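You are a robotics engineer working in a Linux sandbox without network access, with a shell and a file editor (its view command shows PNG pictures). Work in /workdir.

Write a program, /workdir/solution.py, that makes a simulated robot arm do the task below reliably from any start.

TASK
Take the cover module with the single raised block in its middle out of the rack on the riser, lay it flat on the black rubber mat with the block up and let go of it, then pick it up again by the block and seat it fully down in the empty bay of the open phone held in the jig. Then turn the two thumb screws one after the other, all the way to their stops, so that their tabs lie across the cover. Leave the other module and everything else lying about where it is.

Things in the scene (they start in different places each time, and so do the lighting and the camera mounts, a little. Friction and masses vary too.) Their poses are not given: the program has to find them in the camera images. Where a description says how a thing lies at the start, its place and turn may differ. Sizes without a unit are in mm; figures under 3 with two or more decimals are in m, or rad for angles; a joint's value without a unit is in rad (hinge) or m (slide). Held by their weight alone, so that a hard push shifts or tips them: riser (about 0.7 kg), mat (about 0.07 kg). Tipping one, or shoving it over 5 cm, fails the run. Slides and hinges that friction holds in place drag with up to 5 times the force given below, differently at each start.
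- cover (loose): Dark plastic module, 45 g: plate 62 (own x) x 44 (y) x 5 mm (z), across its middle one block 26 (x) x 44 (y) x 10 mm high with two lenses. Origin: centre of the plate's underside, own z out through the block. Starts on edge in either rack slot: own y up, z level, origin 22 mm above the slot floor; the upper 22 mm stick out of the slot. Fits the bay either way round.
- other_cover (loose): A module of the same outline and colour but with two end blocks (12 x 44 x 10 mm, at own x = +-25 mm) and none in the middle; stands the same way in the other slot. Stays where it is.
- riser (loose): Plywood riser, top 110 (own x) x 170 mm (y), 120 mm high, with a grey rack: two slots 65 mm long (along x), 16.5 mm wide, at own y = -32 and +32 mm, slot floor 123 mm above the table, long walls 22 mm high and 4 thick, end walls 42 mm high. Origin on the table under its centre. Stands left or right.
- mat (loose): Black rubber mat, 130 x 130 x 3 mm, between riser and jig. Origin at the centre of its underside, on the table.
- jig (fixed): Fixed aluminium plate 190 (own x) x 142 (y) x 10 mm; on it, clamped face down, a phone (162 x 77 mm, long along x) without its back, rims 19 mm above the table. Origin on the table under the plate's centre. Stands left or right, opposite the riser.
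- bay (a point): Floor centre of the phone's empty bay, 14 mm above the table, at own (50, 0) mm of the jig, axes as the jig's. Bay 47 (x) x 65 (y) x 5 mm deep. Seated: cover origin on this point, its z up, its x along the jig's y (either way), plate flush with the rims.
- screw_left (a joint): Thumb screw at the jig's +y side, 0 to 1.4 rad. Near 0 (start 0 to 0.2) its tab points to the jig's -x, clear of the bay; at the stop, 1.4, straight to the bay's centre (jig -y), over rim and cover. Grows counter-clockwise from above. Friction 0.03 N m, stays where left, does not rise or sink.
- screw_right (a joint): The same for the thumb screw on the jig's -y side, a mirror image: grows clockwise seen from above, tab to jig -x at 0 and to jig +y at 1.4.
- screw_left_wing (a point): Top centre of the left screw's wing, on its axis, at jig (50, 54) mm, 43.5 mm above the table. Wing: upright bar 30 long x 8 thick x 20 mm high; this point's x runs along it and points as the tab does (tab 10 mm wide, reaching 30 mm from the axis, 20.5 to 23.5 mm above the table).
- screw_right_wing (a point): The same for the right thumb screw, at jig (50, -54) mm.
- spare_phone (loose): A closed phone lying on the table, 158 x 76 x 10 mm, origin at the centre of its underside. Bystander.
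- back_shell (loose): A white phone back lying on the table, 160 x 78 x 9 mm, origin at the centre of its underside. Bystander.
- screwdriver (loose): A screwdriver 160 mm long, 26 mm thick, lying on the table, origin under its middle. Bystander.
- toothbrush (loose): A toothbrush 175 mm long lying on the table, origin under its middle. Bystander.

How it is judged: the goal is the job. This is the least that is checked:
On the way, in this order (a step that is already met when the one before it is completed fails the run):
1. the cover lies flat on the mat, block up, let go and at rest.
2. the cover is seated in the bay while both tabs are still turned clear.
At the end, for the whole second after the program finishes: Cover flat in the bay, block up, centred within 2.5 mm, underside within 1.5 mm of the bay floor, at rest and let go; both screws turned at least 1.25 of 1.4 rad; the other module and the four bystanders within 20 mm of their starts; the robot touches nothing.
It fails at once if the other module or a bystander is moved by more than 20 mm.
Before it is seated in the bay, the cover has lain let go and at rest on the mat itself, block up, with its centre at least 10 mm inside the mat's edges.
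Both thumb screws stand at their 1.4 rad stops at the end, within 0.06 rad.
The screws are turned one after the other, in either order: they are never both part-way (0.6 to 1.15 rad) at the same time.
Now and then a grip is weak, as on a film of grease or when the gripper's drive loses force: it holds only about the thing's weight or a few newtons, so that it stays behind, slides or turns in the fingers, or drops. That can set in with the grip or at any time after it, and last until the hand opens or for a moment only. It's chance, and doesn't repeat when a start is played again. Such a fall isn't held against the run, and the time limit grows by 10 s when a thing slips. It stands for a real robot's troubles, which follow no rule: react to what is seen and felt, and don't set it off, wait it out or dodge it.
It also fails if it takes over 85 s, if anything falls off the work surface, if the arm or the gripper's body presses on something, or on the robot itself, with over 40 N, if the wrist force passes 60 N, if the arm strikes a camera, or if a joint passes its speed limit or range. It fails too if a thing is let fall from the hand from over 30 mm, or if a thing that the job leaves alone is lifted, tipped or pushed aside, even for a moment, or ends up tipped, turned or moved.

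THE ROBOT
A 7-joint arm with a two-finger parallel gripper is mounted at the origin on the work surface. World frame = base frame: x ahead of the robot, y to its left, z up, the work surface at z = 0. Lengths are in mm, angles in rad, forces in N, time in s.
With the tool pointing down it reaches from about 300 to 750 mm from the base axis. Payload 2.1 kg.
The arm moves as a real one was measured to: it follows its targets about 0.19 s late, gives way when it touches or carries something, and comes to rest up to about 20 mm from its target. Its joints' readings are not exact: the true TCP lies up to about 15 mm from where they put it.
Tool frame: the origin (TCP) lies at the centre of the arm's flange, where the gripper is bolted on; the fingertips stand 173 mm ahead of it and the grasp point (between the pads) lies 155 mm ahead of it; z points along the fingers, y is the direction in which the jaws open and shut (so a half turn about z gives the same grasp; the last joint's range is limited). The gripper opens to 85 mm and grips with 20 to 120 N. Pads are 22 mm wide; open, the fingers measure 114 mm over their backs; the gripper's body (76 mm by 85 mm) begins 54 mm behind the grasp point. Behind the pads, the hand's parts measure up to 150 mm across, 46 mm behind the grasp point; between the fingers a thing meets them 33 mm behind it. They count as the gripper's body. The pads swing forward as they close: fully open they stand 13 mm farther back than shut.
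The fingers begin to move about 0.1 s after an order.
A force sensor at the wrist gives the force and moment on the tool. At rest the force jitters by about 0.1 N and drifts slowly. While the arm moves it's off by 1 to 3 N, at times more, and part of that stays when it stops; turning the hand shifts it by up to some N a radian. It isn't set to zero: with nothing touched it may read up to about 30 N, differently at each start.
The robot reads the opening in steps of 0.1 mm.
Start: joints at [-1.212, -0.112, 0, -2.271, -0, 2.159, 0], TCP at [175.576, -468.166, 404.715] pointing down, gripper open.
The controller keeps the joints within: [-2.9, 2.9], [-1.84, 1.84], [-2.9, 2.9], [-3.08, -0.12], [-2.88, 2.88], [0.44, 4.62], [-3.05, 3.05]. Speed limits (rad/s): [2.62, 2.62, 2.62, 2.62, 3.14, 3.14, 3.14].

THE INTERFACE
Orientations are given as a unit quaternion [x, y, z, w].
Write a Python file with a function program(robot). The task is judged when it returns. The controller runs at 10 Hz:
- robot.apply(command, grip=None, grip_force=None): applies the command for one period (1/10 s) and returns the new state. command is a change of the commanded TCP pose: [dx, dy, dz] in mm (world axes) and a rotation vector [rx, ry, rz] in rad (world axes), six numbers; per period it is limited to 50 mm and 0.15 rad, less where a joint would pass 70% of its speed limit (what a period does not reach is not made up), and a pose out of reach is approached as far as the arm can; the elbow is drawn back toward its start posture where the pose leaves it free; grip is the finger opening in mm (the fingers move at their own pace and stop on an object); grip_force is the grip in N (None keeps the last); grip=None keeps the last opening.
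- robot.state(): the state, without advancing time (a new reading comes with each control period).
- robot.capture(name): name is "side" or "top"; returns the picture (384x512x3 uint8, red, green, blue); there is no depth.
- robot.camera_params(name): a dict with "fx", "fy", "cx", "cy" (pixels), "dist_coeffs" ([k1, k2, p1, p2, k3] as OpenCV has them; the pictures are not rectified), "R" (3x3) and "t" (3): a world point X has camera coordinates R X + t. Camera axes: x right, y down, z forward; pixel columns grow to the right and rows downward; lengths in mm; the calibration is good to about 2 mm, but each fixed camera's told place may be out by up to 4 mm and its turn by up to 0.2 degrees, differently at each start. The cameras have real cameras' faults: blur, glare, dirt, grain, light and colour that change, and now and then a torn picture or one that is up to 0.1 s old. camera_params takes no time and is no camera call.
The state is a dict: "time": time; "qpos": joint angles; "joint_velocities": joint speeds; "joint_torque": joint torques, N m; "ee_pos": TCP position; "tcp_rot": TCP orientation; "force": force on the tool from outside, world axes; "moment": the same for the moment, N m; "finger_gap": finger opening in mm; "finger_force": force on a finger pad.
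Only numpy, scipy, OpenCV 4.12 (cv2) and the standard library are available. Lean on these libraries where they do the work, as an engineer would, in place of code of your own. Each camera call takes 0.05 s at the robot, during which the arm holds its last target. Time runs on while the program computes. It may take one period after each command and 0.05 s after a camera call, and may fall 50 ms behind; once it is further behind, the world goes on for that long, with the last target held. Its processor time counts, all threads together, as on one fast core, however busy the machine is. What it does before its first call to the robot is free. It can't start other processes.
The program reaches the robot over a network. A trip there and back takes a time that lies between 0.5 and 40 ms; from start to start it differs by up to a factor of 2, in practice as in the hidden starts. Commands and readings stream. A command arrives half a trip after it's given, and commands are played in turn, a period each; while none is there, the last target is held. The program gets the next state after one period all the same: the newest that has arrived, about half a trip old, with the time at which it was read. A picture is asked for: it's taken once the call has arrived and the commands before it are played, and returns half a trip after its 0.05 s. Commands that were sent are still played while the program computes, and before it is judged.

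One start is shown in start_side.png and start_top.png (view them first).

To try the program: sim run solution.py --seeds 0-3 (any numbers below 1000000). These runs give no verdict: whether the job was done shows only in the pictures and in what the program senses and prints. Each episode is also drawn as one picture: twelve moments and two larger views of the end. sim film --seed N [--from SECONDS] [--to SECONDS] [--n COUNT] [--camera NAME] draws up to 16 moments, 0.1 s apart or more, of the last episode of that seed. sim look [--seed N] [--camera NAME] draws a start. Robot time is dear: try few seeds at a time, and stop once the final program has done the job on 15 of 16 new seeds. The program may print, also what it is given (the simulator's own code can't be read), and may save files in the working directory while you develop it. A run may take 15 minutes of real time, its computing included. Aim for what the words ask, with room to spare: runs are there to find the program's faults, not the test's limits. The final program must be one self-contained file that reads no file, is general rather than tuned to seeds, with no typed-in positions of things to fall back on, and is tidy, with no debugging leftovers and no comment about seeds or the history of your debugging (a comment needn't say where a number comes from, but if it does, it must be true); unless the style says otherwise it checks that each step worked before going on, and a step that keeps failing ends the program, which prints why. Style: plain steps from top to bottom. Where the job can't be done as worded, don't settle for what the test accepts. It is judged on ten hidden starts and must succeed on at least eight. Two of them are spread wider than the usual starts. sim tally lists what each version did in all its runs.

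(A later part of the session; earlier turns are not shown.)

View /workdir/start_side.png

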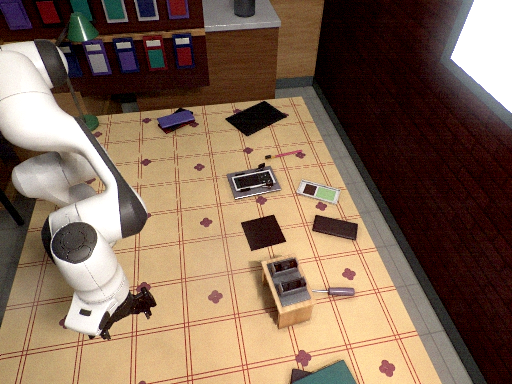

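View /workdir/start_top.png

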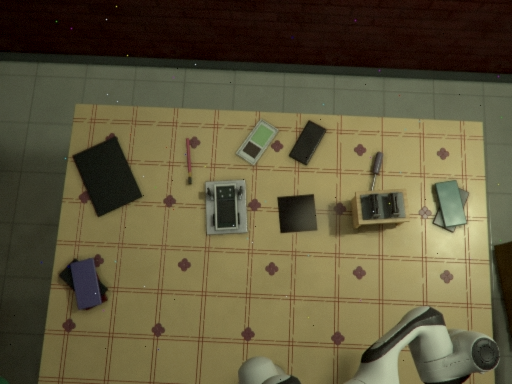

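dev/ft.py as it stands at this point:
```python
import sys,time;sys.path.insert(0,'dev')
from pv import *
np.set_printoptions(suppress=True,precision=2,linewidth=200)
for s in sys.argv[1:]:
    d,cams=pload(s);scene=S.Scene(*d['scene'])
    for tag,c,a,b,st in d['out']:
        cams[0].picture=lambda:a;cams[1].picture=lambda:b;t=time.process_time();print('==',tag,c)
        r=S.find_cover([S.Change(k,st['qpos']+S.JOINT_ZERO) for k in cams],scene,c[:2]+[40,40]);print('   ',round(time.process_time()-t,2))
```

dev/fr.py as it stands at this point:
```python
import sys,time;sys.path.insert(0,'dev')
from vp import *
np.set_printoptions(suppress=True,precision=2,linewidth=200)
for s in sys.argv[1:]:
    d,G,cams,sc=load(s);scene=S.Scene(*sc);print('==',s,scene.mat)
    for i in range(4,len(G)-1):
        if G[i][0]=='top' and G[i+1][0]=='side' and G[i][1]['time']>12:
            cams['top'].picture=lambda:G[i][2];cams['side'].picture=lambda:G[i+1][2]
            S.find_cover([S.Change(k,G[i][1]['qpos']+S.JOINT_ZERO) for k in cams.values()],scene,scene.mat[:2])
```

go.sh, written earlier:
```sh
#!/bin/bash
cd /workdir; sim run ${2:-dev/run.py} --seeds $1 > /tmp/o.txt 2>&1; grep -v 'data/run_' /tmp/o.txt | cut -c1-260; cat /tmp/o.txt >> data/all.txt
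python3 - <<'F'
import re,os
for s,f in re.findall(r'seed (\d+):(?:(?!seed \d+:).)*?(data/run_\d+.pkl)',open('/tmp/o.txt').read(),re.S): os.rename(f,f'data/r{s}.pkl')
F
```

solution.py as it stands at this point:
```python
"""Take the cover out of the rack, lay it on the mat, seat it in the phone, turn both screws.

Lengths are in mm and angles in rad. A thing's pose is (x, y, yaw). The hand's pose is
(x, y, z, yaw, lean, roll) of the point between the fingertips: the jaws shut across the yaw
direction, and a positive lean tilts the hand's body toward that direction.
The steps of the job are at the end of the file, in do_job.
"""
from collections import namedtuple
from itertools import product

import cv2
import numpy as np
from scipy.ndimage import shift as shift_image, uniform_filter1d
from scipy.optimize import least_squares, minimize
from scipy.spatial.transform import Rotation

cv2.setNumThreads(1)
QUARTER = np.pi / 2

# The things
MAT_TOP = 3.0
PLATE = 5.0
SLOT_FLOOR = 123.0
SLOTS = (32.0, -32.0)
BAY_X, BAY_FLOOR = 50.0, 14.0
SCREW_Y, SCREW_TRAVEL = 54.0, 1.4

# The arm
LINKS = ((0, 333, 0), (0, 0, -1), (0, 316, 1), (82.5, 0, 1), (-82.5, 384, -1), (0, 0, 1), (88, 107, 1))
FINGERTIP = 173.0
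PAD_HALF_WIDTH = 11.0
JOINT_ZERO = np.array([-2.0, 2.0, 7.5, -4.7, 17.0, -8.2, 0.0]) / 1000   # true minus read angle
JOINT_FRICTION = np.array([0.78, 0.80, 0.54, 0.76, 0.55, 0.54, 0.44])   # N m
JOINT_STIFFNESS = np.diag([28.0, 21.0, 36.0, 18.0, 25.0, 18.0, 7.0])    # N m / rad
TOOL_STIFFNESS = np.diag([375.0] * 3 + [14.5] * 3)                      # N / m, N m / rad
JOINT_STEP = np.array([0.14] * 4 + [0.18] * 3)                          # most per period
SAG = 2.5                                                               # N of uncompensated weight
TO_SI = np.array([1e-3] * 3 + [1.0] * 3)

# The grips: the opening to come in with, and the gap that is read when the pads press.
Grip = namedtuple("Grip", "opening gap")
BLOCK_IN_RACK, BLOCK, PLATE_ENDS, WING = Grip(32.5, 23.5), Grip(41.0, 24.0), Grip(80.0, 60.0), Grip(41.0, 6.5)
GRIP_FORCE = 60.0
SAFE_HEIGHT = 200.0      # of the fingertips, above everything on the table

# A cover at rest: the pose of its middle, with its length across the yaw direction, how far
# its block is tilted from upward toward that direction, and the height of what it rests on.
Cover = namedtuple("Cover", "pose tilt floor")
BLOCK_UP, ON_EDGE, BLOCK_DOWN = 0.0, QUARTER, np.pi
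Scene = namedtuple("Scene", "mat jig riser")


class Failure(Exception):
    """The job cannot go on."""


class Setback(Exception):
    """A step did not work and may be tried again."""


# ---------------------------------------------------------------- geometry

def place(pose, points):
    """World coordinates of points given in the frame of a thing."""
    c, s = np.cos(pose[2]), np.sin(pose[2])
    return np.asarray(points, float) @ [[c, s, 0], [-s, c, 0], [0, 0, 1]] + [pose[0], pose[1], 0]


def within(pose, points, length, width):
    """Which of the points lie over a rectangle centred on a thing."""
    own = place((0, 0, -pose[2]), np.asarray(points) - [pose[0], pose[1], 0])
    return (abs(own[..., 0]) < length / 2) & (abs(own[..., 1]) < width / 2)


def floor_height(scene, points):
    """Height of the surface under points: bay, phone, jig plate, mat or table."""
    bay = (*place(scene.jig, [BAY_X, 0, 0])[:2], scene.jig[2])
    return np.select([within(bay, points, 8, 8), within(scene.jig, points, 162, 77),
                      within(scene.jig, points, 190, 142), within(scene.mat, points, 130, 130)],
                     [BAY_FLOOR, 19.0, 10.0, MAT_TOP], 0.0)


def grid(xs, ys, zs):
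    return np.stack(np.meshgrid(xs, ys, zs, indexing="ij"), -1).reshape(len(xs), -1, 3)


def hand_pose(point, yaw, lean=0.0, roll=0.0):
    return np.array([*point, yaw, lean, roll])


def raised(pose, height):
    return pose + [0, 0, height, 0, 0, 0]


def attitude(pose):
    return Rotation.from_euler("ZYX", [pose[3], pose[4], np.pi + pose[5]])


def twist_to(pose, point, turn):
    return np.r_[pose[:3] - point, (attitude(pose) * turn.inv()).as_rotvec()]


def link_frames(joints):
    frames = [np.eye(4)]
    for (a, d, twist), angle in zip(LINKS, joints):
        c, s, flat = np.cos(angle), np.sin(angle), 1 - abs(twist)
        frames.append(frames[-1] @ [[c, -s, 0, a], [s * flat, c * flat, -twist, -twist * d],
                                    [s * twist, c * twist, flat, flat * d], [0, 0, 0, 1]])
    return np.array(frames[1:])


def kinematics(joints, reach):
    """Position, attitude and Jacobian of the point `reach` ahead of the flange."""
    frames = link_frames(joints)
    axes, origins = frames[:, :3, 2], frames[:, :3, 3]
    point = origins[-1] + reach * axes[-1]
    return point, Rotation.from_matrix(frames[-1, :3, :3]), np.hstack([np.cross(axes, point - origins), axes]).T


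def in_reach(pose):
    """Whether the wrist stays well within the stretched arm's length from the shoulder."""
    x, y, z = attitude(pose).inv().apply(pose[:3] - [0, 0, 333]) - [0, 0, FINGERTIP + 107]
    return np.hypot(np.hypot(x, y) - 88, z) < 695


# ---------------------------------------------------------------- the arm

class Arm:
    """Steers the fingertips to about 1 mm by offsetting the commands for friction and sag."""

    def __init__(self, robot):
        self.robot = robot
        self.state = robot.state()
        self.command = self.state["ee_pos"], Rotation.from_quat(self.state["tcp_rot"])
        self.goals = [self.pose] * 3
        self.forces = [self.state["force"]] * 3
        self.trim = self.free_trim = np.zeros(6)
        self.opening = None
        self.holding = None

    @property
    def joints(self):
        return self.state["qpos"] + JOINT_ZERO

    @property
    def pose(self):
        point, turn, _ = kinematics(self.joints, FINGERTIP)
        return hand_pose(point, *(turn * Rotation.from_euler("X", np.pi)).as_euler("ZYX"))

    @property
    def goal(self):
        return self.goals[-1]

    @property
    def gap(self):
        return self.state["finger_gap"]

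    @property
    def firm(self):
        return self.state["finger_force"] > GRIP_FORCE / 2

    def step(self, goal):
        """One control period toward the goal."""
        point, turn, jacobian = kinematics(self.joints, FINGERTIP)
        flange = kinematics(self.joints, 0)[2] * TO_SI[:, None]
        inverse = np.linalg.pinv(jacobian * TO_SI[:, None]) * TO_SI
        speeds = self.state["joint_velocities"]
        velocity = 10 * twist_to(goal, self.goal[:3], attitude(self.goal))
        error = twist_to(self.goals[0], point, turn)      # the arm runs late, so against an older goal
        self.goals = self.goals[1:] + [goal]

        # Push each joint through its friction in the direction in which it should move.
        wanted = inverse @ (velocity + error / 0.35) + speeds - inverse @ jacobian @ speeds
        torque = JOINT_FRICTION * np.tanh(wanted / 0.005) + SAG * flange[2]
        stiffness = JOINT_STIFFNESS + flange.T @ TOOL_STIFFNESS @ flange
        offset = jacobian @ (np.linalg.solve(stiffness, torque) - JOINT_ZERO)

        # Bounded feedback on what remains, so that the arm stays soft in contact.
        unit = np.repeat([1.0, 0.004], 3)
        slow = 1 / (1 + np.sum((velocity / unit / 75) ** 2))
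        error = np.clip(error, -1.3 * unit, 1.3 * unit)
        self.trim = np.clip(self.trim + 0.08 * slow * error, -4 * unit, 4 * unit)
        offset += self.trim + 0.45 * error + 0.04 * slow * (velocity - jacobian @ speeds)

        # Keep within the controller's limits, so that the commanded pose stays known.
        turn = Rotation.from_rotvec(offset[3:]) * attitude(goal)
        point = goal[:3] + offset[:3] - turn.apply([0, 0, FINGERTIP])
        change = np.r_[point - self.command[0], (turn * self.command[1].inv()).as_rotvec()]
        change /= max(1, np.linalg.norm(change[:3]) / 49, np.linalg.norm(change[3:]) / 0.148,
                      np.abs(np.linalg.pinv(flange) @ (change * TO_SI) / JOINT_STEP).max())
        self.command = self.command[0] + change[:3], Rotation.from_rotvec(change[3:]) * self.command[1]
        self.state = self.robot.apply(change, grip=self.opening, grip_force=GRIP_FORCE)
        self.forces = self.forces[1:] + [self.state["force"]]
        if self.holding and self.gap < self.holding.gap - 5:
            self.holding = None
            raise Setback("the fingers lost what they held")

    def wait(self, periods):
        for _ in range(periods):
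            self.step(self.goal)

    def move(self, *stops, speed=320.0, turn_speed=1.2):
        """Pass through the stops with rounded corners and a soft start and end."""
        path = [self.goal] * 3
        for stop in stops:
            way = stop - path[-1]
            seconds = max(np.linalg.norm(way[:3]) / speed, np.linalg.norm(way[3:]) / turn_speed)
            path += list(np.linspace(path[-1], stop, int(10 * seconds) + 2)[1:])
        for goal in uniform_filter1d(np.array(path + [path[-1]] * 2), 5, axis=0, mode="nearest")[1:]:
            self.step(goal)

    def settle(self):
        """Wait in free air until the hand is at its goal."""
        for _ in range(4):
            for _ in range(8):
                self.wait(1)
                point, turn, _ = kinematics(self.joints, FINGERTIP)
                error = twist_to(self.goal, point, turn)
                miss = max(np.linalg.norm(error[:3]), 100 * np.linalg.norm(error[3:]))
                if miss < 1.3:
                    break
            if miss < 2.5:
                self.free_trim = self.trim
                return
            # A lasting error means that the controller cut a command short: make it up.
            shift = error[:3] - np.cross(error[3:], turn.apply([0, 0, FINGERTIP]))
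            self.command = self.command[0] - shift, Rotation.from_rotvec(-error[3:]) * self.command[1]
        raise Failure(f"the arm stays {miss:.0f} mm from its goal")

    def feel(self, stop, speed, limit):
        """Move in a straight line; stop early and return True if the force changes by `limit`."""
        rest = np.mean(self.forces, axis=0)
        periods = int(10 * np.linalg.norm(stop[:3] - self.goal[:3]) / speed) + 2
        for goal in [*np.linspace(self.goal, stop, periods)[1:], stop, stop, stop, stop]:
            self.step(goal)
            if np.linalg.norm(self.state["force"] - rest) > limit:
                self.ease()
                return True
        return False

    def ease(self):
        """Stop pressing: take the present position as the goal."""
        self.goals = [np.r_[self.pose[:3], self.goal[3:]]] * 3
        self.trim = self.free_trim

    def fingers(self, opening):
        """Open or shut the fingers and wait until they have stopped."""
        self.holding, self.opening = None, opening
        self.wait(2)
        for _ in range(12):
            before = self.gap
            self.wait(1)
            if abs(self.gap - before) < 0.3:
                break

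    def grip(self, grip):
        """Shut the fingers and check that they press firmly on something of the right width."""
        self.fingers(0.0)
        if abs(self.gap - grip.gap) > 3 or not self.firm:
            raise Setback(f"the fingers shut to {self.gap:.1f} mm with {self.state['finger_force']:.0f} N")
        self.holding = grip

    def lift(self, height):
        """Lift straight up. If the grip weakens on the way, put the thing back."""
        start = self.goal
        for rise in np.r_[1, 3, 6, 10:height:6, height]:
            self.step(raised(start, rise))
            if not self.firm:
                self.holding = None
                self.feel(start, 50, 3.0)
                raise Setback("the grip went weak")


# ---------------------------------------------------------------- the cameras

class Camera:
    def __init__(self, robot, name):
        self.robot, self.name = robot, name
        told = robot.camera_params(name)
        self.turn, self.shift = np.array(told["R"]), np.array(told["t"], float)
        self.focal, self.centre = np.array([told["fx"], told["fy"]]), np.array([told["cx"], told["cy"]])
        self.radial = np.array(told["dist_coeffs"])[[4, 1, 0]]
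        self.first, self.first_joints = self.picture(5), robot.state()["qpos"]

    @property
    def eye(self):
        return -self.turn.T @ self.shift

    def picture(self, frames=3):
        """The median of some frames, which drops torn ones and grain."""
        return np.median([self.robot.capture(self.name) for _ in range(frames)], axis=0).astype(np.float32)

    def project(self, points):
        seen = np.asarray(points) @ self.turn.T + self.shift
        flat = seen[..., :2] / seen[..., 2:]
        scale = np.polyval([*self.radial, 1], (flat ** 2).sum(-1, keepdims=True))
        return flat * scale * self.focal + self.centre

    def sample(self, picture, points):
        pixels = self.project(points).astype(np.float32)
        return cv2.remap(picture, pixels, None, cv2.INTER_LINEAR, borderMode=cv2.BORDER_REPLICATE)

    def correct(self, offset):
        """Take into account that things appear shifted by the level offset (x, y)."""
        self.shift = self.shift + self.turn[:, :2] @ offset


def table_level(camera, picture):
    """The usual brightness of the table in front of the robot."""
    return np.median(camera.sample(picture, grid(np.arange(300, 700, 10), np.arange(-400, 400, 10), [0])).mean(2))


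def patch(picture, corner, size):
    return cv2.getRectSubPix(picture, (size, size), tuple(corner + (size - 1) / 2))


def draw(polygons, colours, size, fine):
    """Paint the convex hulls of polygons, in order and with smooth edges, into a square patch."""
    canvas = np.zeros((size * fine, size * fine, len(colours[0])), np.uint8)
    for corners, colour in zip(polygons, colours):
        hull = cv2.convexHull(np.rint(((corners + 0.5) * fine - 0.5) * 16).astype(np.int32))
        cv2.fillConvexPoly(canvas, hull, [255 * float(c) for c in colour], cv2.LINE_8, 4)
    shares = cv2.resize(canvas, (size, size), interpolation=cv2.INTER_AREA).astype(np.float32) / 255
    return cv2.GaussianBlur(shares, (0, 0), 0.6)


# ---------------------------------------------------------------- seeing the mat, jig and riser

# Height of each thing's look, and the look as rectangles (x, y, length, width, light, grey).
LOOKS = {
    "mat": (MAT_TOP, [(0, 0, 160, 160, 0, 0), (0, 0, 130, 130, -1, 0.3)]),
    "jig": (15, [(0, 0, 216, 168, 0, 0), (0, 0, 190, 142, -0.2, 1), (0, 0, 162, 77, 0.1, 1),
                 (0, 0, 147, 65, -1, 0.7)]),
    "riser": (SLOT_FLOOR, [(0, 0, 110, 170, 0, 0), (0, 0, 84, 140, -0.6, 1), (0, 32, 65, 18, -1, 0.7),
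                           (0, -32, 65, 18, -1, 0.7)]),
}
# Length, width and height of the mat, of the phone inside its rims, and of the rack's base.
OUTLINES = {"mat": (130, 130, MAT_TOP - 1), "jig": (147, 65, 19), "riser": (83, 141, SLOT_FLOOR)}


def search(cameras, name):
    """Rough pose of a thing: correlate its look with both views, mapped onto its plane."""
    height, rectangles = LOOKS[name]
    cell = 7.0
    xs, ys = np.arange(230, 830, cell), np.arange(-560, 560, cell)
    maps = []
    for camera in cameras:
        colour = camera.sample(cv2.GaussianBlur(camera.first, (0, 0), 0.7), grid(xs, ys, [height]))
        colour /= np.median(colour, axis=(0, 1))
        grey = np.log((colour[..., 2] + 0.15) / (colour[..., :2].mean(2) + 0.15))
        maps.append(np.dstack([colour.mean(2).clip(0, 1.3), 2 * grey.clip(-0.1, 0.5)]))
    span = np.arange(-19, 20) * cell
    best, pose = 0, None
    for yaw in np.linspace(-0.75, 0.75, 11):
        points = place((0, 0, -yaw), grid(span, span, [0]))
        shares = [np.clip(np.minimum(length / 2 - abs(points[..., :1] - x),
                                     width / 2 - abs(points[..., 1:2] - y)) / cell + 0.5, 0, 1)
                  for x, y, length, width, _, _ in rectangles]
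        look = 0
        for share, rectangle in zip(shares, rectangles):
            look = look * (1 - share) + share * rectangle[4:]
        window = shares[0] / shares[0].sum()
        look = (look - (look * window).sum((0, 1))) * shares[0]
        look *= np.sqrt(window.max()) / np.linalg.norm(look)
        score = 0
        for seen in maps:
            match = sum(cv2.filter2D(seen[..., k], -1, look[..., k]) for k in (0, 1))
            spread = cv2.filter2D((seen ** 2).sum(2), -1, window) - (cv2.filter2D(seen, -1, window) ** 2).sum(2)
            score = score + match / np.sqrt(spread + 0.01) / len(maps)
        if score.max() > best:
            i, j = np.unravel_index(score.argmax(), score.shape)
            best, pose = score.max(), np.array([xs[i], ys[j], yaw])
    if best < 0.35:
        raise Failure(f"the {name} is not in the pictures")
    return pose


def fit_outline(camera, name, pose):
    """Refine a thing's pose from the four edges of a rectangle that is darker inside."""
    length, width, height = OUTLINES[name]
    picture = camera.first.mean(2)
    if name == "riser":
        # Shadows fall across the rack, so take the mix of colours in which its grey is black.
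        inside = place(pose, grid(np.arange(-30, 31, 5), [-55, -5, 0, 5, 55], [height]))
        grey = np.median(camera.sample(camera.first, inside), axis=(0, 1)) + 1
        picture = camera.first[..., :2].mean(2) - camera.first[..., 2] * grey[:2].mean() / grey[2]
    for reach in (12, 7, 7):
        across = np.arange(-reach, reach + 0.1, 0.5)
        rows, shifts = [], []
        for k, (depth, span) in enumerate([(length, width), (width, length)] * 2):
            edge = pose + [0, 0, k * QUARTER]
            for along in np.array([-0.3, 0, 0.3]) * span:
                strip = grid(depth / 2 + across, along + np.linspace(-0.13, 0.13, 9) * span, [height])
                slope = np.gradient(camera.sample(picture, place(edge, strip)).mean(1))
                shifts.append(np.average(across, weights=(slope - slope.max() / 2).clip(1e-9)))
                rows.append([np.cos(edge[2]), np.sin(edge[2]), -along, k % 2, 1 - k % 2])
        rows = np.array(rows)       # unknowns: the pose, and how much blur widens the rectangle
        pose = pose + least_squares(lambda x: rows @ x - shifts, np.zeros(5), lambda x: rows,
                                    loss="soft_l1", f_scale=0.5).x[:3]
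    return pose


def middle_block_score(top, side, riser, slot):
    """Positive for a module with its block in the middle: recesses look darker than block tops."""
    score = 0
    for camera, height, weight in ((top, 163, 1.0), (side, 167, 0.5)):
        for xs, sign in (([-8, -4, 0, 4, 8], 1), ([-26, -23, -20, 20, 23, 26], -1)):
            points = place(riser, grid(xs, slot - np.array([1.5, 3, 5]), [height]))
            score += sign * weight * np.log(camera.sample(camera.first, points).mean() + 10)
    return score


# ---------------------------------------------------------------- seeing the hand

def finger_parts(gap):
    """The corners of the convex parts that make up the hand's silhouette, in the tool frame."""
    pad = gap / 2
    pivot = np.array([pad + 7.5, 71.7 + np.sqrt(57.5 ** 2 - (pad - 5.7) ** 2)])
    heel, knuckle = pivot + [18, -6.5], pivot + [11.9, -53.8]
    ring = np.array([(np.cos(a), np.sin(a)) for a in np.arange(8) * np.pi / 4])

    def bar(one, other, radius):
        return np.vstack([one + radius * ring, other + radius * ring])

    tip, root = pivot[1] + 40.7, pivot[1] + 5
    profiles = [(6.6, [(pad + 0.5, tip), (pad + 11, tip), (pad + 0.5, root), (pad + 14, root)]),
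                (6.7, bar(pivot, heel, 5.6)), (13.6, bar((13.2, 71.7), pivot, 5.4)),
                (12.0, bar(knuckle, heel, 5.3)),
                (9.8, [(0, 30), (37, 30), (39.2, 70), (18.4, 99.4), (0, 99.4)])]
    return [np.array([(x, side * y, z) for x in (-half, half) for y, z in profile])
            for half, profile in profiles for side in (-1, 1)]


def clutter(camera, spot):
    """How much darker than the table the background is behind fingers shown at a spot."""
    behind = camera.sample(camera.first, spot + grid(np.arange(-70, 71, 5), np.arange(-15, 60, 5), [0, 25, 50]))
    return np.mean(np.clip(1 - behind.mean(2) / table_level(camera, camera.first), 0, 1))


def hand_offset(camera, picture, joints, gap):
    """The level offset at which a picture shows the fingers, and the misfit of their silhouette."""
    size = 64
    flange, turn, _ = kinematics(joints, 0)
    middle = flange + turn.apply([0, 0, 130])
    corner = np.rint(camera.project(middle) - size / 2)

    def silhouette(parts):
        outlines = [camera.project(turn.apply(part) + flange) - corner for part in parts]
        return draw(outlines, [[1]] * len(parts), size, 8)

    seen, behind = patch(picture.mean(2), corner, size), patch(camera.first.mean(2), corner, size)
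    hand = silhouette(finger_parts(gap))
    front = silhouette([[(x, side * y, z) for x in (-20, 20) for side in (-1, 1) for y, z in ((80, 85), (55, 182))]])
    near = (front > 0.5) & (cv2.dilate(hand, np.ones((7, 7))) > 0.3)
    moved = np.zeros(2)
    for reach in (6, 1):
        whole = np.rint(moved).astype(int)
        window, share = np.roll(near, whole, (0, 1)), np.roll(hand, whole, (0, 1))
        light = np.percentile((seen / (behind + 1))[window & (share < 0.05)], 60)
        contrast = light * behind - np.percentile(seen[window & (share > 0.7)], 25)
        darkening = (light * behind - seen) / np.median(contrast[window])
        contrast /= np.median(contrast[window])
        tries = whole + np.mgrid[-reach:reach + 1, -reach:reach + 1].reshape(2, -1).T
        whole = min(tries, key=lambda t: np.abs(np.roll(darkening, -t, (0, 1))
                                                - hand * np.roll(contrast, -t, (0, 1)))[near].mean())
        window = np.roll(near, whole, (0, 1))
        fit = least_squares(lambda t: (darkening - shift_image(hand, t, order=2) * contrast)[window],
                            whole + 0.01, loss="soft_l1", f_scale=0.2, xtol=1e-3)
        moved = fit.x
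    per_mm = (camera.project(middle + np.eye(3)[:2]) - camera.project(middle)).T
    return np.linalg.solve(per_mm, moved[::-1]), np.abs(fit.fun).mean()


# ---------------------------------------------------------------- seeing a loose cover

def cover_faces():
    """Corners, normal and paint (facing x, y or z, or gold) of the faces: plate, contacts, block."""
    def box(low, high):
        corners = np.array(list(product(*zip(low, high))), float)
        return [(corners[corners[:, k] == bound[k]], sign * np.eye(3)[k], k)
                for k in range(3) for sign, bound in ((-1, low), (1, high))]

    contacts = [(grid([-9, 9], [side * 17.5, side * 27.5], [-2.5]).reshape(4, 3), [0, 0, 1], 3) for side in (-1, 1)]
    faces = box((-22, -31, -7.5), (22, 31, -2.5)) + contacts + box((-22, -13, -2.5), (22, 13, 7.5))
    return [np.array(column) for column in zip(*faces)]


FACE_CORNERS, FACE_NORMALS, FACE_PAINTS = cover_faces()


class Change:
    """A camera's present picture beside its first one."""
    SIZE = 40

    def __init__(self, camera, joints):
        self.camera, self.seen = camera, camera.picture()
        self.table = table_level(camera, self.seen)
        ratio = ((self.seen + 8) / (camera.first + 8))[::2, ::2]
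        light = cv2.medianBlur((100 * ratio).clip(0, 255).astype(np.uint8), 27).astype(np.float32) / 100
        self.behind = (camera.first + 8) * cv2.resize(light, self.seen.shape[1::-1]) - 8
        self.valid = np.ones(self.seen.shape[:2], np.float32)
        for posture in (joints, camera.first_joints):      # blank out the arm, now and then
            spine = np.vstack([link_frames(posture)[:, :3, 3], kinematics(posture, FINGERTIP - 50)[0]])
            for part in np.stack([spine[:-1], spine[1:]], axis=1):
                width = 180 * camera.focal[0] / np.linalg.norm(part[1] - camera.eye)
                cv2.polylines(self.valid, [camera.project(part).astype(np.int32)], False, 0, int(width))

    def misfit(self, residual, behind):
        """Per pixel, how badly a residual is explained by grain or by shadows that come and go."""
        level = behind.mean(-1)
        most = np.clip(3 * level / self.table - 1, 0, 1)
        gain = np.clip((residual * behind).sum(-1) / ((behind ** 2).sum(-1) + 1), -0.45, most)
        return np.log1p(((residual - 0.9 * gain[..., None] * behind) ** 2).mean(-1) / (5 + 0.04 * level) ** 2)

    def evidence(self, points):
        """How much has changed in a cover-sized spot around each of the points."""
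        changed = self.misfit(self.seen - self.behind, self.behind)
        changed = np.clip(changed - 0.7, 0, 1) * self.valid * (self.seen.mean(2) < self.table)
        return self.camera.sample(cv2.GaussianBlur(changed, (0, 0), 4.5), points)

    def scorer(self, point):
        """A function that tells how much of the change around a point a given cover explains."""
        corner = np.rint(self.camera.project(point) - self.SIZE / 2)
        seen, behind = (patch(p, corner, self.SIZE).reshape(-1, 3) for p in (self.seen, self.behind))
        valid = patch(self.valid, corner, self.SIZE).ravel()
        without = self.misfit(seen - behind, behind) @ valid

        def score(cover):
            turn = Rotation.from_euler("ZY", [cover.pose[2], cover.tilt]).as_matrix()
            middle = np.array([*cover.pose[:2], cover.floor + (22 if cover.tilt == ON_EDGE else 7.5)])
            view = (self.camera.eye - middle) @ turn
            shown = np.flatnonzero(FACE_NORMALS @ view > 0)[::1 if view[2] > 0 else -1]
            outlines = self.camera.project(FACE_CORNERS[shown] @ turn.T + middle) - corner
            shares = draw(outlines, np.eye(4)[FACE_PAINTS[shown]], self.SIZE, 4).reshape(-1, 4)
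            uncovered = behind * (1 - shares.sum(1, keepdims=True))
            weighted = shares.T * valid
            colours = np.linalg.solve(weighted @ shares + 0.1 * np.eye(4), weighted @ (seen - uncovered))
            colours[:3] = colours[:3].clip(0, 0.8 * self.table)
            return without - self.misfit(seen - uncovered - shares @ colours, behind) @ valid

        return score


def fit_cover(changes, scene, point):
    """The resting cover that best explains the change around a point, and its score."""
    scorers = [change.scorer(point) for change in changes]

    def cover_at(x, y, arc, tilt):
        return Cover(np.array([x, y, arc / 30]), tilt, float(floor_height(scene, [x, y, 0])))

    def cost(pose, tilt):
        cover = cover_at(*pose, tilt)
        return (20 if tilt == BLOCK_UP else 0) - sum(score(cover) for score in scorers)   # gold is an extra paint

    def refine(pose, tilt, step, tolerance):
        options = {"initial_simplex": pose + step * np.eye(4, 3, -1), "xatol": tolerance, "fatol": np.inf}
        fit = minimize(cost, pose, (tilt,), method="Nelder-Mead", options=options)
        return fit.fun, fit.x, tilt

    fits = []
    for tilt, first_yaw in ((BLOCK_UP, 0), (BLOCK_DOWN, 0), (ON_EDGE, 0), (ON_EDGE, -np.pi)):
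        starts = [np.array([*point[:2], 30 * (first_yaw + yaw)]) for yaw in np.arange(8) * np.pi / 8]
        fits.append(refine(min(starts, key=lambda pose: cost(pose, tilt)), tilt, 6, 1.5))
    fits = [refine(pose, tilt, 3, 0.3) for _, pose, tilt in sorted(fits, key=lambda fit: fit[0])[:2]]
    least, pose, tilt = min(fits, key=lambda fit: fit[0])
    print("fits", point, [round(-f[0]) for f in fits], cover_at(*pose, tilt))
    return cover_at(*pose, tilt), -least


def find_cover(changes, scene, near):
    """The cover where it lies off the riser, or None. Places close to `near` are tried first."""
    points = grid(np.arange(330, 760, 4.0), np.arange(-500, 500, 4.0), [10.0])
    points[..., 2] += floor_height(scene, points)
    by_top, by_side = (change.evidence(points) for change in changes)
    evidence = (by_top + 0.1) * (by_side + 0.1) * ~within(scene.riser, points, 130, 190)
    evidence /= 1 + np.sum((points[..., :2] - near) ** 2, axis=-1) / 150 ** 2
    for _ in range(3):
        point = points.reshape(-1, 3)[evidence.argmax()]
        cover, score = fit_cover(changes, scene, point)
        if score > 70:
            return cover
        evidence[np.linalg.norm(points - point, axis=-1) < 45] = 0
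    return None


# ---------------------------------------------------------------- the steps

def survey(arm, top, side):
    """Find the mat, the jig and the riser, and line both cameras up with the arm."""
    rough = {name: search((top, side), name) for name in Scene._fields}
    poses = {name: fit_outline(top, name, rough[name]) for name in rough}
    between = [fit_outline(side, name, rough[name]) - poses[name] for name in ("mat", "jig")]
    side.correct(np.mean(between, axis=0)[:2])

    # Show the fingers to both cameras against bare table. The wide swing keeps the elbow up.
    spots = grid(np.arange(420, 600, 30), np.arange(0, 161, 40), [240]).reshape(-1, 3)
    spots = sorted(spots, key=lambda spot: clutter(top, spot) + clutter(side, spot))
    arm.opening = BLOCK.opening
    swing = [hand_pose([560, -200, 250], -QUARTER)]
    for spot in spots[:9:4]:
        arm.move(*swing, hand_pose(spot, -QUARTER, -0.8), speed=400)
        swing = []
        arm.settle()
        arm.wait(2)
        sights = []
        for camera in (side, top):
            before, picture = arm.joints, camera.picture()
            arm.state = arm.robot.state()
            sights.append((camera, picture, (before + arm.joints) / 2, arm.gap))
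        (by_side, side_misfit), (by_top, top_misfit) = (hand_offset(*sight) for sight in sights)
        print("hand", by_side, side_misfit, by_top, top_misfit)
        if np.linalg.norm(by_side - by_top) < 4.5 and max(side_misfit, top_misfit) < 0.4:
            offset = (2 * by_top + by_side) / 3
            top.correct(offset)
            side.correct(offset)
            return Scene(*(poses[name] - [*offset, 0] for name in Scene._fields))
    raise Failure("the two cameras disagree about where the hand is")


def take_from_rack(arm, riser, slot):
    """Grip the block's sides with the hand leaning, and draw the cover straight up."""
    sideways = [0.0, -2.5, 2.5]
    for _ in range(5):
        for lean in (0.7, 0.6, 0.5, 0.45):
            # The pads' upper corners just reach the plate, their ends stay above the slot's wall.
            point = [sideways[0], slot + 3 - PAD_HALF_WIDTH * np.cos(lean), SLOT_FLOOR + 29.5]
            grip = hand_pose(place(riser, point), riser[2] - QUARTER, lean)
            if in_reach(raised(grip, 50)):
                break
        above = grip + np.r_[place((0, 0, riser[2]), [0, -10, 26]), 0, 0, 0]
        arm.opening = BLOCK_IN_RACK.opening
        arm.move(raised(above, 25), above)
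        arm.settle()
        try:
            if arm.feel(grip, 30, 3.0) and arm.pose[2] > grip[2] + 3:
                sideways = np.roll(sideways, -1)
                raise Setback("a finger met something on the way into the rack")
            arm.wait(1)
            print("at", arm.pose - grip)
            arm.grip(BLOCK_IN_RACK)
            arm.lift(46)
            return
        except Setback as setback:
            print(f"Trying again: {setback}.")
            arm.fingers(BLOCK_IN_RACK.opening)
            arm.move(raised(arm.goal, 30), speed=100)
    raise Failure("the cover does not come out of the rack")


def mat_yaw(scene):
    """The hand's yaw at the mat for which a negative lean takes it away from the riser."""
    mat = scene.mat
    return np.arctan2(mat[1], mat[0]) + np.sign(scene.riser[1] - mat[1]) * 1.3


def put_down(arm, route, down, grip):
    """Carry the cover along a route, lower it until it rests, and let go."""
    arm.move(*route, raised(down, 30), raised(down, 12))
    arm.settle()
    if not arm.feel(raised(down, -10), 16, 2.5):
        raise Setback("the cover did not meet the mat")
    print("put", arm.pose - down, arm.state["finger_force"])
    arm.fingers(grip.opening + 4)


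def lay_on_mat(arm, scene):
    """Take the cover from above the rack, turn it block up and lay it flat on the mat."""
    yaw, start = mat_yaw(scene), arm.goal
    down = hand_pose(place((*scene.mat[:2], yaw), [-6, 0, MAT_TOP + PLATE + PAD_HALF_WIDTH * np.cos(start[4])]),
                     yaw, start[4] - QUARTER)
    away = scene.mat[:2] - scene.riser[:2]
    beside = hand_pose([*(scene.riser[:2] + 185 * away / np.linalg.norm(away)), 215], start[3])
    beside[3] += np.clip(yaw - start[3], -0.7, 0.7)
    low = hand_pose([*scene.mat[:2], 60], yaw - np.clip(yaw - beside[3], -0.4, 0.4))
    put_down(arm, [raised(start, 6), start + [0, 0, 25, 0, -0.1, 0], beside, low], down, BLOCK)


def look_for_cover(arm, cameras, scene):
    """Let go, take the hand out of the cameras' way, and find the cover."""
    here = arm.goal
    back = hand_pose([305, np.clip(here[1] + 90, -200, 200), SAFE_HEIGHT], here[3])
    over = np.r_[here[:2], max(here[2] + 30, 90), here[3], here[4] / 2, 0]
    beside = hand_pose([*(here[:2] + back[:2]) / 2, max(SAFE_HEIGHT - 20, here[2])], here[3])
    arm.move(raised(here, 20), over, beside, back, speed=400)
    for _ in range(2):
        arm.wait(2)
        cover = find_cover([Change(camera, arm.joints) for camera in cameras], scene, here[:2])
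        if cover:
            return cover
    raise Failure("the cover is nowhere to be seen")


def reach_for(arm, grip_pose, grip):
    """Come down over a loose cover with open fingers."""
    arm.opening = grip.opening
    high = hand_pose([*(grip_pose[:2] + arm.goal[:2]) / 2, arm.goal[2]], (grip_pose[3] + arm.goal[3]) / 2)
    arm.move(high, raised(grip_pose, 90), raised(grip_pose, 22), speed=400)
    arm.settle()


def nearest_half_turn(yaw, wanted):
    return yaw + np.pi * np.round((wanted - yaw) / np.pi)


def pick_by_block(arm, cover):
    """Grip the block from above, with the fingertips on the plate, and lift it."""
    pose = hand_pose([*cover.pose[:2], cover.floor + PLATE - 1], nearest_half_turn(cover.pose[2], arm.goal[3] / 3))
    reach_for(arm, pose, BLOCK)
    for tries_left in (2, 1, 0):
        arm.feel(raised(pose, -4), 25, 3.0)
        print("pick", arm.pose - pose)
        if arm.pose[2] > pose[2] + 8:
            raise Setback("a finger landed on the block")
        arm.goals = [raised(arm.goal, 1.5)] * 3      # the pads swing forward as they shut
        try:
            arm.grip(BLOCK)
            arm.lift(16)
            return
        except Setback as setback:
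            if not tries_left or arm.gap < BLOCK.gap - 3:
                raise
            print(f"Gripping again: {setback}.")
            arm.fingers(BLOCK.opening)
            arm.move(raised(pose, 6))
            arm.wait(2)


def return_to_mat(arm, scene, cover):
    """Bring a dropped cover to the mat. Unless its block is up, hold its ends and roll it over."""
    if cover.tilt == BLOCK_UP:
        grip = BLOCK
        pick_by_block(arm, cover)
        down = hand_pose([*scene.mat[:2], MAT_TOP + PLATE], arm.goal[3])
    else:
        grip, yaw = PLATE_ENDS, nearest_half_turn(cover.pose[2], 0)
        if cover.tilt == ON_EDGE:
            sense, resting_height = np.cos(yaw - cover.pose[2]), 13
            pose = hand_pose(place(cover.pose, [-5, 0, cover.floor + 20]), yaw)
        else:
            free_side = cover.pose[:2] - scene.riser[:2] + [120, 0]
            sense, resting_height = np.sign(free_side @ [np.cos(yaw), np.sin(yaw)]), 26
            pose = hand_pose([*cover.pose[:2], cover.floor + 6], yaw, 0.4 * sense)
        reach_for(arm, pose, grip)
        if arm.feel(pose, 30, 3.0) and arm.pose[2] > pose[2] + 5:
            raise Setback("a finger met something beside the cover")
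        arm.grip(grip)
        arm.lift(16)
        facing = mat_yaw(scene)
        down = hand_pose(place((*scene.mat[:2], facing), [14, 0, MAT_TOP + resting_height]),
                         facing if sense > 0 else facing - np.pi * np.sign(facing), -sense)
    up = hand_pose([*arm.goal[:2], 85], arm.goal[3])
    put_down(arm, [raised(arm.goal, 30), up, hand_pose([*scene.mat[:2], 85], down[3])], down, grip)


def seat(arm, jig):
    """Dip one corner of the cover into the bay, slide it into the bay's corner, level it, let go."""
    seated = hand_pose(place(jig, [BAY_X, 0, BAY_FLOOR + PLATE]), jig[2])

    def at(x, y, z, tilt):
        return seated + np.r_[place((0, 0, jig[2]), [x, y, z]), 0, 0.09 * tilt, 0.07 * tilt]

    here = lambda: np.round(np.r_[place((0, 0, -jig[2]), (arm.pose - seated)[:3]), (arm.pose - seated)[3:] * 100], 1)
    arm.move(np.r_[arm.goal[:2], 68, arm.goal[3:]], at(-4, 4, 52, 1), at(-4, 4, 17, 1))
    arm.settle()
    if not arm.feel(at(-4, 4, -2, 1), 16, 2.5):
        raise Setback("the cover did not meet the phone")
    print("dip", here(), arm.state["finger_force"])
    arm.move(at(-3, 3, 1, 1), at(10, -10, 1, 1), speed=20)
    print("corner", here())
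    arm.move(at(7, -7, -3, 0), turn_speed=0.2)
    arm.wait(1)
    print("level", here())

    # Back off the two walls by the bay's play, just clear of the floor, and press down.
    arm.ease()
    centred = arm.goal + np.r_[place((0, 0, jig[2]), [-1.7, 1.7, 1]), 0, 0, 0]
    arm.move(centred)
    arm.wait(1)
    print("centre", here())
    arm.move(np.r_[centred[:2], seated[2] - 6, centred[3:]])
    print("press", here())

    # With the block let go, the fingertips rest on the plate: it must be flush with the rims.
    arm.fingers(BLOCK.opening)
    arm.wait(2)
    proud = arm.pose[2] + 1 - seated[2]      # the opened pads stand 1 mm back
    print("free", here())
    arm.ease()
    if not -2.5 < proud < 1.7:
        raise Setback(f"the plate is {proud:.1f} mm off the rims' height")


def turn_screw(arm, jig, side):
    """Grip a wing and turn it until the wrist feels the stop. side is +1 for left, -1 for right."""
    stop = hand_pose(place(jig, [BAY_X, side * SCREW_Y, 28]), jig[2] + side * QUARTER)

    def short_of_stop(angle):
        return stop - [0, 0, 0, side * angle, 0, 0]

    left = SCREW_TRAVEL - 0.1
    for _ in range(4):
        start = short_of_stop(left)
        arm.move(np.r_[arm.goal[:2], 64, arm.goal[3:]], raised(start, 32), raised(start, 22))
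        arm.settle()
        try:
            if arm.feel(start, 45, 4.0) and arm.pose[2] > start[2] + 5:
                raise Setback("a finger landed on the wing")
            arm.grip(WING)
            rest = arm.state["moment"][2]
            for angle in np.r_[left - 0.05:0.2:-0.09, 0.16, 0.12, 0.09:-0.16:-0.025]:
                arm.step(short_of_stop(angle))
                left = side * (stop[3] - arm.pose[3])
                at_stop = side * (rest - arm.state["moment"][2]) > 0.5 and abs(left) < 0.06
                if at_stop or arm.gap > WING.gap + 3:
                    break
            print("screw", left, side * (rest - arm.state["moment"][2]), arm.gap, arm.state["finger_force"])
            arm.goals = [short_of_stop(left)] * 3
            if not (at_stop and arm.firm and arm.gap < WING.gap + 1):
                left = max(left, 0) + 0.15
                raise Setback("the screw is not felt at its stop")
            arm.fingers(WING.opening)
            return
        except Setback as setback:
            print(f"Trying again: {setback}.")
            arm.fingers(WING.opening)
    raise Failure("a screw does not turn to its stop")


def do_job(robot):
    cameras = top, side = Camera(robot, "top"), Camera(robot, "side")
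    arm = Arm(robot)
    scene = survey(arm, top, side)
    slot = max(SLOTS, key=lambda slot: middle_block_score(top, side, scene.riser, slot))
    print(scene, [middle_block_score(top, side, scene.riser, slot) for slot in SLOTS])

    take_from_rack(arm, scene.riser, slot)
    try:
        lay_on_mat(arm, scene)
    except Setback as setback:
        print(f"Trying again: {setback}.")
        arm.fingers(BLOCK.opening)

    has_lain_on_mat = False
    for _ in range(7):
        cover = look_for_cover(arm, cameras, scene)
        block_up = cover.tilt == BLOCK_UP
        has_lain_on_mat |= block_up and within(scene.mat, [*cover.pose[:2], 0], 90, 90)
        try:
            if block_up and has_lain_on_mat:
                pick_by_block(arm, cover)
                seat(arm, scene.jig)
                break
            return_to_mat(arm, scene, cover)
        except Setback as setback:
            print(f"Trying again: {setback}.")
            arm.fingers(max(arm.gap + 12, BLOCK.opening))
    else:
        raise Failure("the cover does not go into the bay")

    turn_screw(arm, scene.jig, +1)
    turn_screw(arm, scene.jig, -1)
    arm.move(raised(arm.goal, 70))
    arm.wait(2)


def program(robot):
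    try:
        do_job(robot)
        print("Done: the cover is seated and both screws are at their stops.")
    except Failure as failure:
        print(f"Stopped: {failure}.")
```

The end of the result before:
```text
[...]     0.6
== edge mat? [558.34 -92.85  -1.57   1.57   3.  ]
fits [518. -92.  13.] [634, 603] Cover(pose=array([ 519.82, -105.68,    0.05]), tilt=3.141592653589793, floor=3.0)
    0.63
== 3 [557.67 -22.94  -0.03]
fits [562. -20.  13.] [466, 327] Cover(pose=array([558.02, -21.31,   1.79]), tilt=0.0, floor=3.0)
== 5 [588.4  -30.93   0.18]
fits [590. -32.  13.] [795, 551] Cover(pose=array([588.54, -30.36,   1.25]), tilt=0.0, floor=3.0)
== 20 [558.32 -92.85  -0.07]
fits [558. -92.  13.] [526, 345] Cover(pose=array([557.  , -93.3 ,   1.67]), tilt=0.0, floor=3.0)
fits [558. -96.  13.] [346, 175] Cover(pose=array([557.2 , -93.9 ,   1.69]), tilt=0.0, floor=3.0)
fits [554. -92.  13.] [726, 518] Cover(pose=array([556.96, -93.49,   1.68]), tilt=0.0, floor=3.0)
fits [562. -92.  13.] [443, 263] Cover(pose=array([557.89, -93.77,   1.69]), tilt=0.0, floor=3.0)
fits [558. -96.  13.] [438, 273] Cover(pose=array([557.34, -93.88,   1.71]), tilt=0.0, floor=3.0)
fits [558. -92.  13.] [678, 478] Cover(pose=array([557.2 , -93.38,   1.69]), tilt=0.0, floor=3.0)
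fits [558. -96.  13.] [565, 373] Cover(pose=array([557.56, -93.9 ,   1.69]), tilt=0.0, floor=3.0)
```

```bash
cd /workdir; python3 - <<'E'
s=open('solution.py').read()
s=s.replace('''        without = self.misfit(seen - behind, behind) @ valid
''','''        dark = behind.mean(1) < 0.45 * self.table
        if dark.mean() > 0.3:                              # the sheen on the mat changes as a whole
            behind = behind + np.outer(dark, np.median((seen - behind)[dark], axis=0))
        without = self.misfit(seen - behind, behind) @ valid
        print("   without", round(without))
''')
s=s.replace('''[round(-f[0]) for f in fits], cover_at''','''[round(-f[0]) for f in fits], [round(score(cover_at(*pose, tilt))) for score in scorers], cover_at''')
open('solution.py','w').write(s)
E
export OMP_NUM_THREADS=1; (python3 dev/ft.py 21 20; python3 dev/fr.py 3 5 20) | grep -v '^    [01]' | sed -z 's/\n   without/ w/g'
```

```text
== edge table [457.86 -17.01  -1.57   1.57   0.  ] w 184 w 798
fits [458. -12.  10.] [716, 662] [134, 582] Cover(pose=array([459.96, -17.92,  -1.49]), tilt=1.5707963267948966, floor=0.0)
== edge mat [602.78  26.94  -1.52   1.57   3.  ] w 312 w 835
fits [606.  36.  13.] [314, 190] [145, 168] Cover(pose=array([603.68,  28.64,  -1.53]), tilt=1.5707963267948966, floor=3.0)
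== down mat [582.86 -13.61  -1.57   3.14   3.  ] w 847 w 1019
fits [586.  -8.  13.] [1109, 992] [681, 427] Cover(pose=array([584.09, -11.19,   1.61]), tilt=3.141592653589793, floor=3.0)
== down table [457.86 -22.91   0.47   3.14   0.  ] w 621 w 849
fits [458. -24.  10.] [1220, 1175] [565, 655] Cover(pose=array([456.52, -27.19,   0.5 ]), tilt=3.141592653589793, floor=0.0)
== edge mat? [582.86   7.09   1.57   1.57   3.  ] w 709 w 938
fits [586. -24.  13.] [776, 518] [499, 297] Cover(pose=array([584.15, -24.84,   1.57]), tilt=0.0, floor=3.0)
== edge table [433.34 -68.75   1.57   1.57   0.  ] w 251 w 193
fits [522. -76.  13.] [121, 71] [112, 9] Cover(pose=array([ 518.3 , -108.65,   -0.07]), tilt=3.141592653589793, floor=3.0)
== edge mat [557.76 -89.66   0.91   1.57   3.  ] w 233 w 403
fits [ 518. -100.   13.] [75, 53] [66, 8] Cover(pose=array([ 518.52, -121.16,   -0.11]), tilt=3.141592653589793, floor=3.0)
== down mat [558.34 -72.15   1.57   3.14   3.  ] w 183 w 426
fits [ 514. -112.   13.] [77, 55] [65, 12] Cover(pose=array([ 518.47, -116.54,   -0.07]), tilt=3.141592653589793, floor=3.0)
== down table [433.34 -62.85   0.69   3.14   0.  ] w 239 w 346
fits [518. -92.  13.] [79, 58] [71, 8] Cover(pose=array([ 518.23, -116.24,   -0.12]), tilt=3.141592653589793, floor=3.0)
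== edge mat? [558.34 -92.85  -1.57   1.57   3.  ] w 352 w 323
fits [518. -92.  13.] [172, 150] [162, 10] Cover(pose=array([ 517.87, -115.59,   -0.08]), tilt=3.141592653589793, floor=3.0)
== 3 [557.67 -22.94  -0.03] w 551 w 674
fits [562. -20.  13.] [420, 283] [228, 212] Cover(pose=array([557.81, -21.79,   1.82]), tilt=0.0, floor=3.0)
== 5 [588.4  -30.93   0.18] w 516 w 839
fits [590. -32.  13.] [794, 546] [340, 474] Cover(pose=array([588.58, -30.03,   1.27]), tilt=0.0, floor=3.0)
== 20 [558.32 -92.85  -0.07] w 685 w 627
fits [558. -92.  13.] [360, 193] [307, 73] Cover(pose=array([557.03, -93.22,   1.67]), tilt=0.0, floor=3.0) w 879 w 468
fits [558. -96.  13.] [234, 88] [282, -28] Cover(pose=array([557.38, -93.55,   1.68]), tilt=0.0, floor=3.0) w 793 w 640
fits [554. -92.  13.] [423, 240] [353, 90] Cover(pose=array([557.19, -93.17,   1.67]), tilt=0.0, floor=3.0) w 749 w 547
fits [562. -92.  13.] [309, 137] [310, 19] Cover(pose=array([557.68, -93.69,   1.68]), tilt=0.0, floor=3.0) w 916 w 616
fits [558. -96.  13.] [339, 183] [343, 16] Cover(pose=array([557.26, -93.95,   1.7 ]), tilt=0.0, floor=3.0) w 733 w 615
fits [558. -92.  13.] [409, 233] [352, 77] Cover(pose=array([557.29, -93.13,   1.68]), tilt=0.0, floor=3.0) w 799 w 594
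fits [558. -96.  13.] [380, 201] [384, 15] Cover(pose=array([557.43, -93.66,   1.69]), tilt=0.0, floor=3.0)
```

```bash
cd /workdir; python3 - <<'E'
s=open('solution.py').read()
def rep(a,b,n=1):
    global s
    assert s.count(a)>=1,a
    s=s.replace(a,b)
def between(a,b,new):
    global s
    i=s.index(a);j=s.index(b,i);s=s[:i]+new+s[j:]
rep('''        print("   without", round(without))\n''','')
rep('''point, and its score."""''','''point, and each view's score."""''')
rep('''    least, pose, tilt = min(fits, key=lambda fit: fit[0])''','''    _, pose, tilt = min(fits, key=lambda fit: fit[0])''')
rep("    return cover_at(*pose, tilt), -least\n","    cover = cover_at(*pose, tilt)\n    return cover, [score(cover) for score in scorers]\n")
rep('''        cover, score = fit_cover(changes, scene, point)
        if score > 70:''','''        cover, scores = fit_cover(changes, scene, point)
        if sum(scores) > 200 or min(scores) > 30:''')
rep('''"""Lift straight up. If the grip weakens on the way, put the thing back."""''','''"""Lift straight up. If the grip weakens while the thing is still low, put it back."""''')
rep("            if not self.firm:\n                self.holding","            if rise <= 22 and not self.firm:\n                self.holding")
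rep('''    arm.move(*route, raised(down, 30), raised(down, 12))
    arm.settle()
    if not arm.feel(raised(down, -10), 16, 2.5):''','''    arm.move(*stops, raised(down, 34), raised(down, 22))
    arm.settle()
    if not arm.feel(raised(down, -10), 20, 2.5):''')
rep("def put_down(arm, route, down, grip):\n    \"\"\"Carry the cover along a route,","def put_down(arm, stops, down, grip):\n    \"\"\"Carry the cover through the stops,")
rep('''def mat_yaw''','''def route(scene, start, end, height):
    """Stops that lead from above one pose to above another, at a height or else over the riser."""
    if within(scene.riser, np.linspace(start[:3], end[:3], 20), 110 + 150, 170 + 150).any():
        height = SAFE_HEIGHT
    return [raised(pose, max(height - pose[2], 0)) for pose in (start, end)]


def mat_yaw''')
between('def look_for_cover','def nearest_half','''def look_for_cover(arm, cameras, scene):
    """Take the open hand out of the cameras' way and find the cover. None: it is back in the rack."""
    here = arm.goal
    back = hand_pose([305, np.clip(here[1] + 90, -200, 200), SAFE_HEIGHT], here[3])
    arm.move(*route(scene, raised(here, 20), back, 65), speed=400)
    for _ in range(2):
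        arm.wait(2)
        cover = find_cover([Change(camera, arm.joints) for camera in cameras], scene, here[:2])
        if cover is not None:
            return cover
    if not within(scene.riser, here[:3], 110 + 60, 170 + 60):
        raise Failure("the cover is nowhere to be seen")
    return None


def reach_for(arm, scene, pose, grip):
    """Come down over a loose cover with open fingers."""
    arm.opening = grip.opening
    arm.move(*route(scene, arm.goal, pose, 85)[1:], raised(pose, 24), speed=400)
    arm.settle()


''')
rep("def pick_by_block(arm, cover)","def pick_by_block(arm, scene, cover)");rep("pick_by_block(arm, cover)","pick_by_block(arm, scene, cover)")
rep("reach_for(arm, pose,","reach_for(arm, scene, pose,")
rep('''    up = hand_pose([*arm.goal[:2], 85], arm.goal[3])
    put_down(arm, [raised(arm.goal, 30), up, hand_pose([*scene.mat[:2], 85], down[3])], down, grip)''','''    put_down(arm, route(scene, arm.goal, hand_pose(down[:3], down[3]), 85), down, grip)''')
rep("def seat(arm, jig):","def seat(arm, scene):");rep("seat(arm, scene.jig)","seat(arm, scene)")
rep("    seated = hand_pose(","    jig = scene.jig\n    seated = hand_pose(")
rep("arm.move(np.r_[arm.goal[:2], 68, arm.goal[3:]], at(-4, 4, 52, 1), at(-4, 4, 17, 1))","arm.move(*route(scene, arm.goal, at(-4, 4, 0, 1), 72), at(-4, 4, 19, 1))")
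between("    take_from_rack(arm, scene.riser, slot)\n    try:","    turn_screw(arm, scene.jig, +1)",'''    # Rack, mat, bay. After each turn of this loop the cameras tell what is to be done next.
    cover, has_lain_on_mat = None, False
    for _ in range(8):
        try:
            if cover is None:
                take_from_rack(arm, scene.riser, slot)
                lay_on_mat(arm, scene)
            elif cover.tilt == BLOCK_UP and has_lain_on_mat:
                pick_by_block(arm, scene, cover)
                seat(arm, scene)
                break
            else:
                return_to_mat(arm, scene, cover)
        except Setback as setback:
            print(f"Trying again: {setback}.")
            arm.fingers(max(arm.gap + 15, BLOCK.opening))
        cover = look_for_cover(arm, cameras, scene)
        if cover is not None and cover.tilt == BLOCK_UP and within(scene.mat, [*cover.pose[:2], 0], 90, 90):
            has_lain_on_mat = True
    else:
        raise Failure("the cover does not go into the bay")

''')
open('solution.py','w').write(s)
E
dev/go.sh 5; dev/go.sh 19-20
```

```text
seed 5: ran (47.4 s, 1.67 s of it while the program computed)
  peaks (forces smoothed over 0.04 s; joint_speed as a share of its limit): {'wrist_N': 11.69, 'joint_speed': 0.68}
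  printed:
    5.6 hand [-2.79  0.93] 0.19555503 [-0.73 -0.05] 0.15316413
    5.6 Scene(mat=array([588.41, -30.93,   0.18]), jig=array([ 579.74, -308.1 ,   -0.29]), riser=array([642.32, 206.54,   0.17])) [np.float32(-1.0747056), np.float32(1.1307334)]
    9.7 at [ 0.69 -0.79  0.97 -0.   -0.    0.  ]
    16.3 put [-0.08  0.29  3.31 -0.   -0.    0.  ] 59.25184965133667
    19.1 fits [586. -32.  13.] [793, 545] [356, 457] Cover(pose=array([588.38, -29.82,   1.26]), tilt=0.0, floor=3.0)
    22.7 pick [ 0.25  0.57  0.28 -0.   -0.   -0.  ]
    27.5 dip [-3.5  3.9  6.7 -0.1  8.8  6.9] 63.379493951797485
    29.2 corner [ 4.7 -2.7  5.8  0.7  9.8  7.6]
    30.3 level [ 4.1 -2.3  2.1  0.2  1.7  1.3]
    30.9 centre [ 3.7 -1.6  1.9 -0.2 -0.3 -0.2]
    31.4 press [ 3.8 -0.8  1.7 -0.1 -0.3 -0.1]
    32.0 free [ 4.  -1.2 -0.3 -0.2 -0.6 -0.1]
    37.6 screw -0.0587582531216575 0.6193538304389443 6.375000000000001 73.47665688022971
    44.7 screw -0.052006584857499094 0.669278570468804 6.375000000000001 72.33700644224882
    46.1 Done: the cover is seated and both screws are at their stops.
seed 5 drawn, picture: /workdir/pics/film_40_5.png
1 run
seed 19: ran (44.99 s, 1.27 s of it while the program computed)
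  peaks (forces smoothed over 0.04 s; joint_speed as a share of its limit): {'wrist_N': 13.07, 'joint_speed': 0.57}
  printed:
    5.2 hand [0.9  4.01] 0.29194748 [0.87 5.06] 0.17524728
    5.2 Scene(mat=array([555.87, -93.57,  -0.04]), jig=array([493.66, 174.77,   0.03]), riser=array([ 455.89, -364.4 ,   -0.26])) [np.float32(0.69261897), np.float32(-0.6768068)]
    9.6 at [ 0.11 -0.26  1.24  0.   -0.    0.  ]
    15.8 put [ 0.04  0.29 -1.08 -0.   -0.    0.  ] 59.1196147411938
    18.3 fits [558. -92.  13.] [416, 256] [340, 96] Cover(pose=array([556.74, -94.83,   1.68]), tilt=0.0, floor=3.0)
    21.8 pick [ 0.34 -0.18  0.06  0.   -0.    0.  ]
    26.3 dip [-2.9  3.9  6.1  0.1  8.6  6.9] 63.66426229476929
    28.0 corner [ 3.5 -2.1  5.   0.   9.6  7.6]
    29.1 level [ 3.  -1.7  1.2  0.1  1.5  0.6]
    29.7 centre [ 2.6 -0.   1.3  0.1 -0.2 -0.3]
    30.2 press [ 2.7 -0.3  1.1  0.1 -0.2 -0. ]
    30.8 free [ 3.3  0.  -0.9  0.1 -0.6  0.1]
    35.6 screw -0.007376599218766877 0.7131362679310194 6.375000000000001 63.672605752944946
    42.3 screw -0.02318090958607044 0.5038036608690216 6.375000000000001 63.23880672454834
    43.7 Done: the cover is seated and both screws are at their stops.
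seed 20: ran (45.51 s, 1.57 s of it while the program computed)
  peaks (forces smoothed over 0.04 s; joint_speed as a share of its limit): {'wrist_N': 12.81, 'joint_speed': 0.57}
  printed:
    5.6 hand [-0.92 -3.63] 0.19601437 [ 0.2  -0.96] 0.17297375
    5.6 Scene(mat=array([558.3 , -92.67,  -0.08]), jig=array([524.47, 164.75,   0.29]), riser=array([ 509.58, -384.69,    0.02])) [np.float32(-0.61958146), np.float32(0.6186991)]
    9.8 at [ 0.63 -2.08  0.05  0.   -0.    0.  ]
    16.2 put [-0.13  0.38  0.38 -0.    0.    0.  ] 59.39749896526337
    18.7 fits [554. -92.  13.] [466, 282] [412, 74] Cover(pose=array([557.22, -92.74,   1.67]), tilt=0.0, floor=3.0)
    22.3 pick [ 0.06 -0.28  0.04  0.   -0.    0.  ]
    26.8 dip [-3.3  4.8  6.5  0.1  8.7  7.2] 63.64489674568176
    28.5 corner [ 4.9 -1.6  5.1  0.2  9.4  7.3]
    29.6 level [ 4.4 -1.2  1.4  0.   1.3  0.9]
    30.2 centre [ 4.3  0.2  1.5 -0.  -0.3 -0. ]
    30.7 press [ 4.3  0.2  1.3 -0.  -0.4 -0. ]
    31.3 free [ 4.9  0.3 -0.7 -0.  -0.7 -0. ]
    35.9 screw 0.048811790044579695 0.5181391897191565 6.375000000000001 62.31261134147644
    42.8 screw -0.03658898091861307 0.6660750957910235 6.375000000000001 65.63449501991272
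    44.2 Done: the cover is seated and both screws are at their stops.
seed 19 drawn, picture: /workdir/pics/film_42_19.png
seed 20 drawn, picture: /workdir/pics/film_42_20.png
2 run
```

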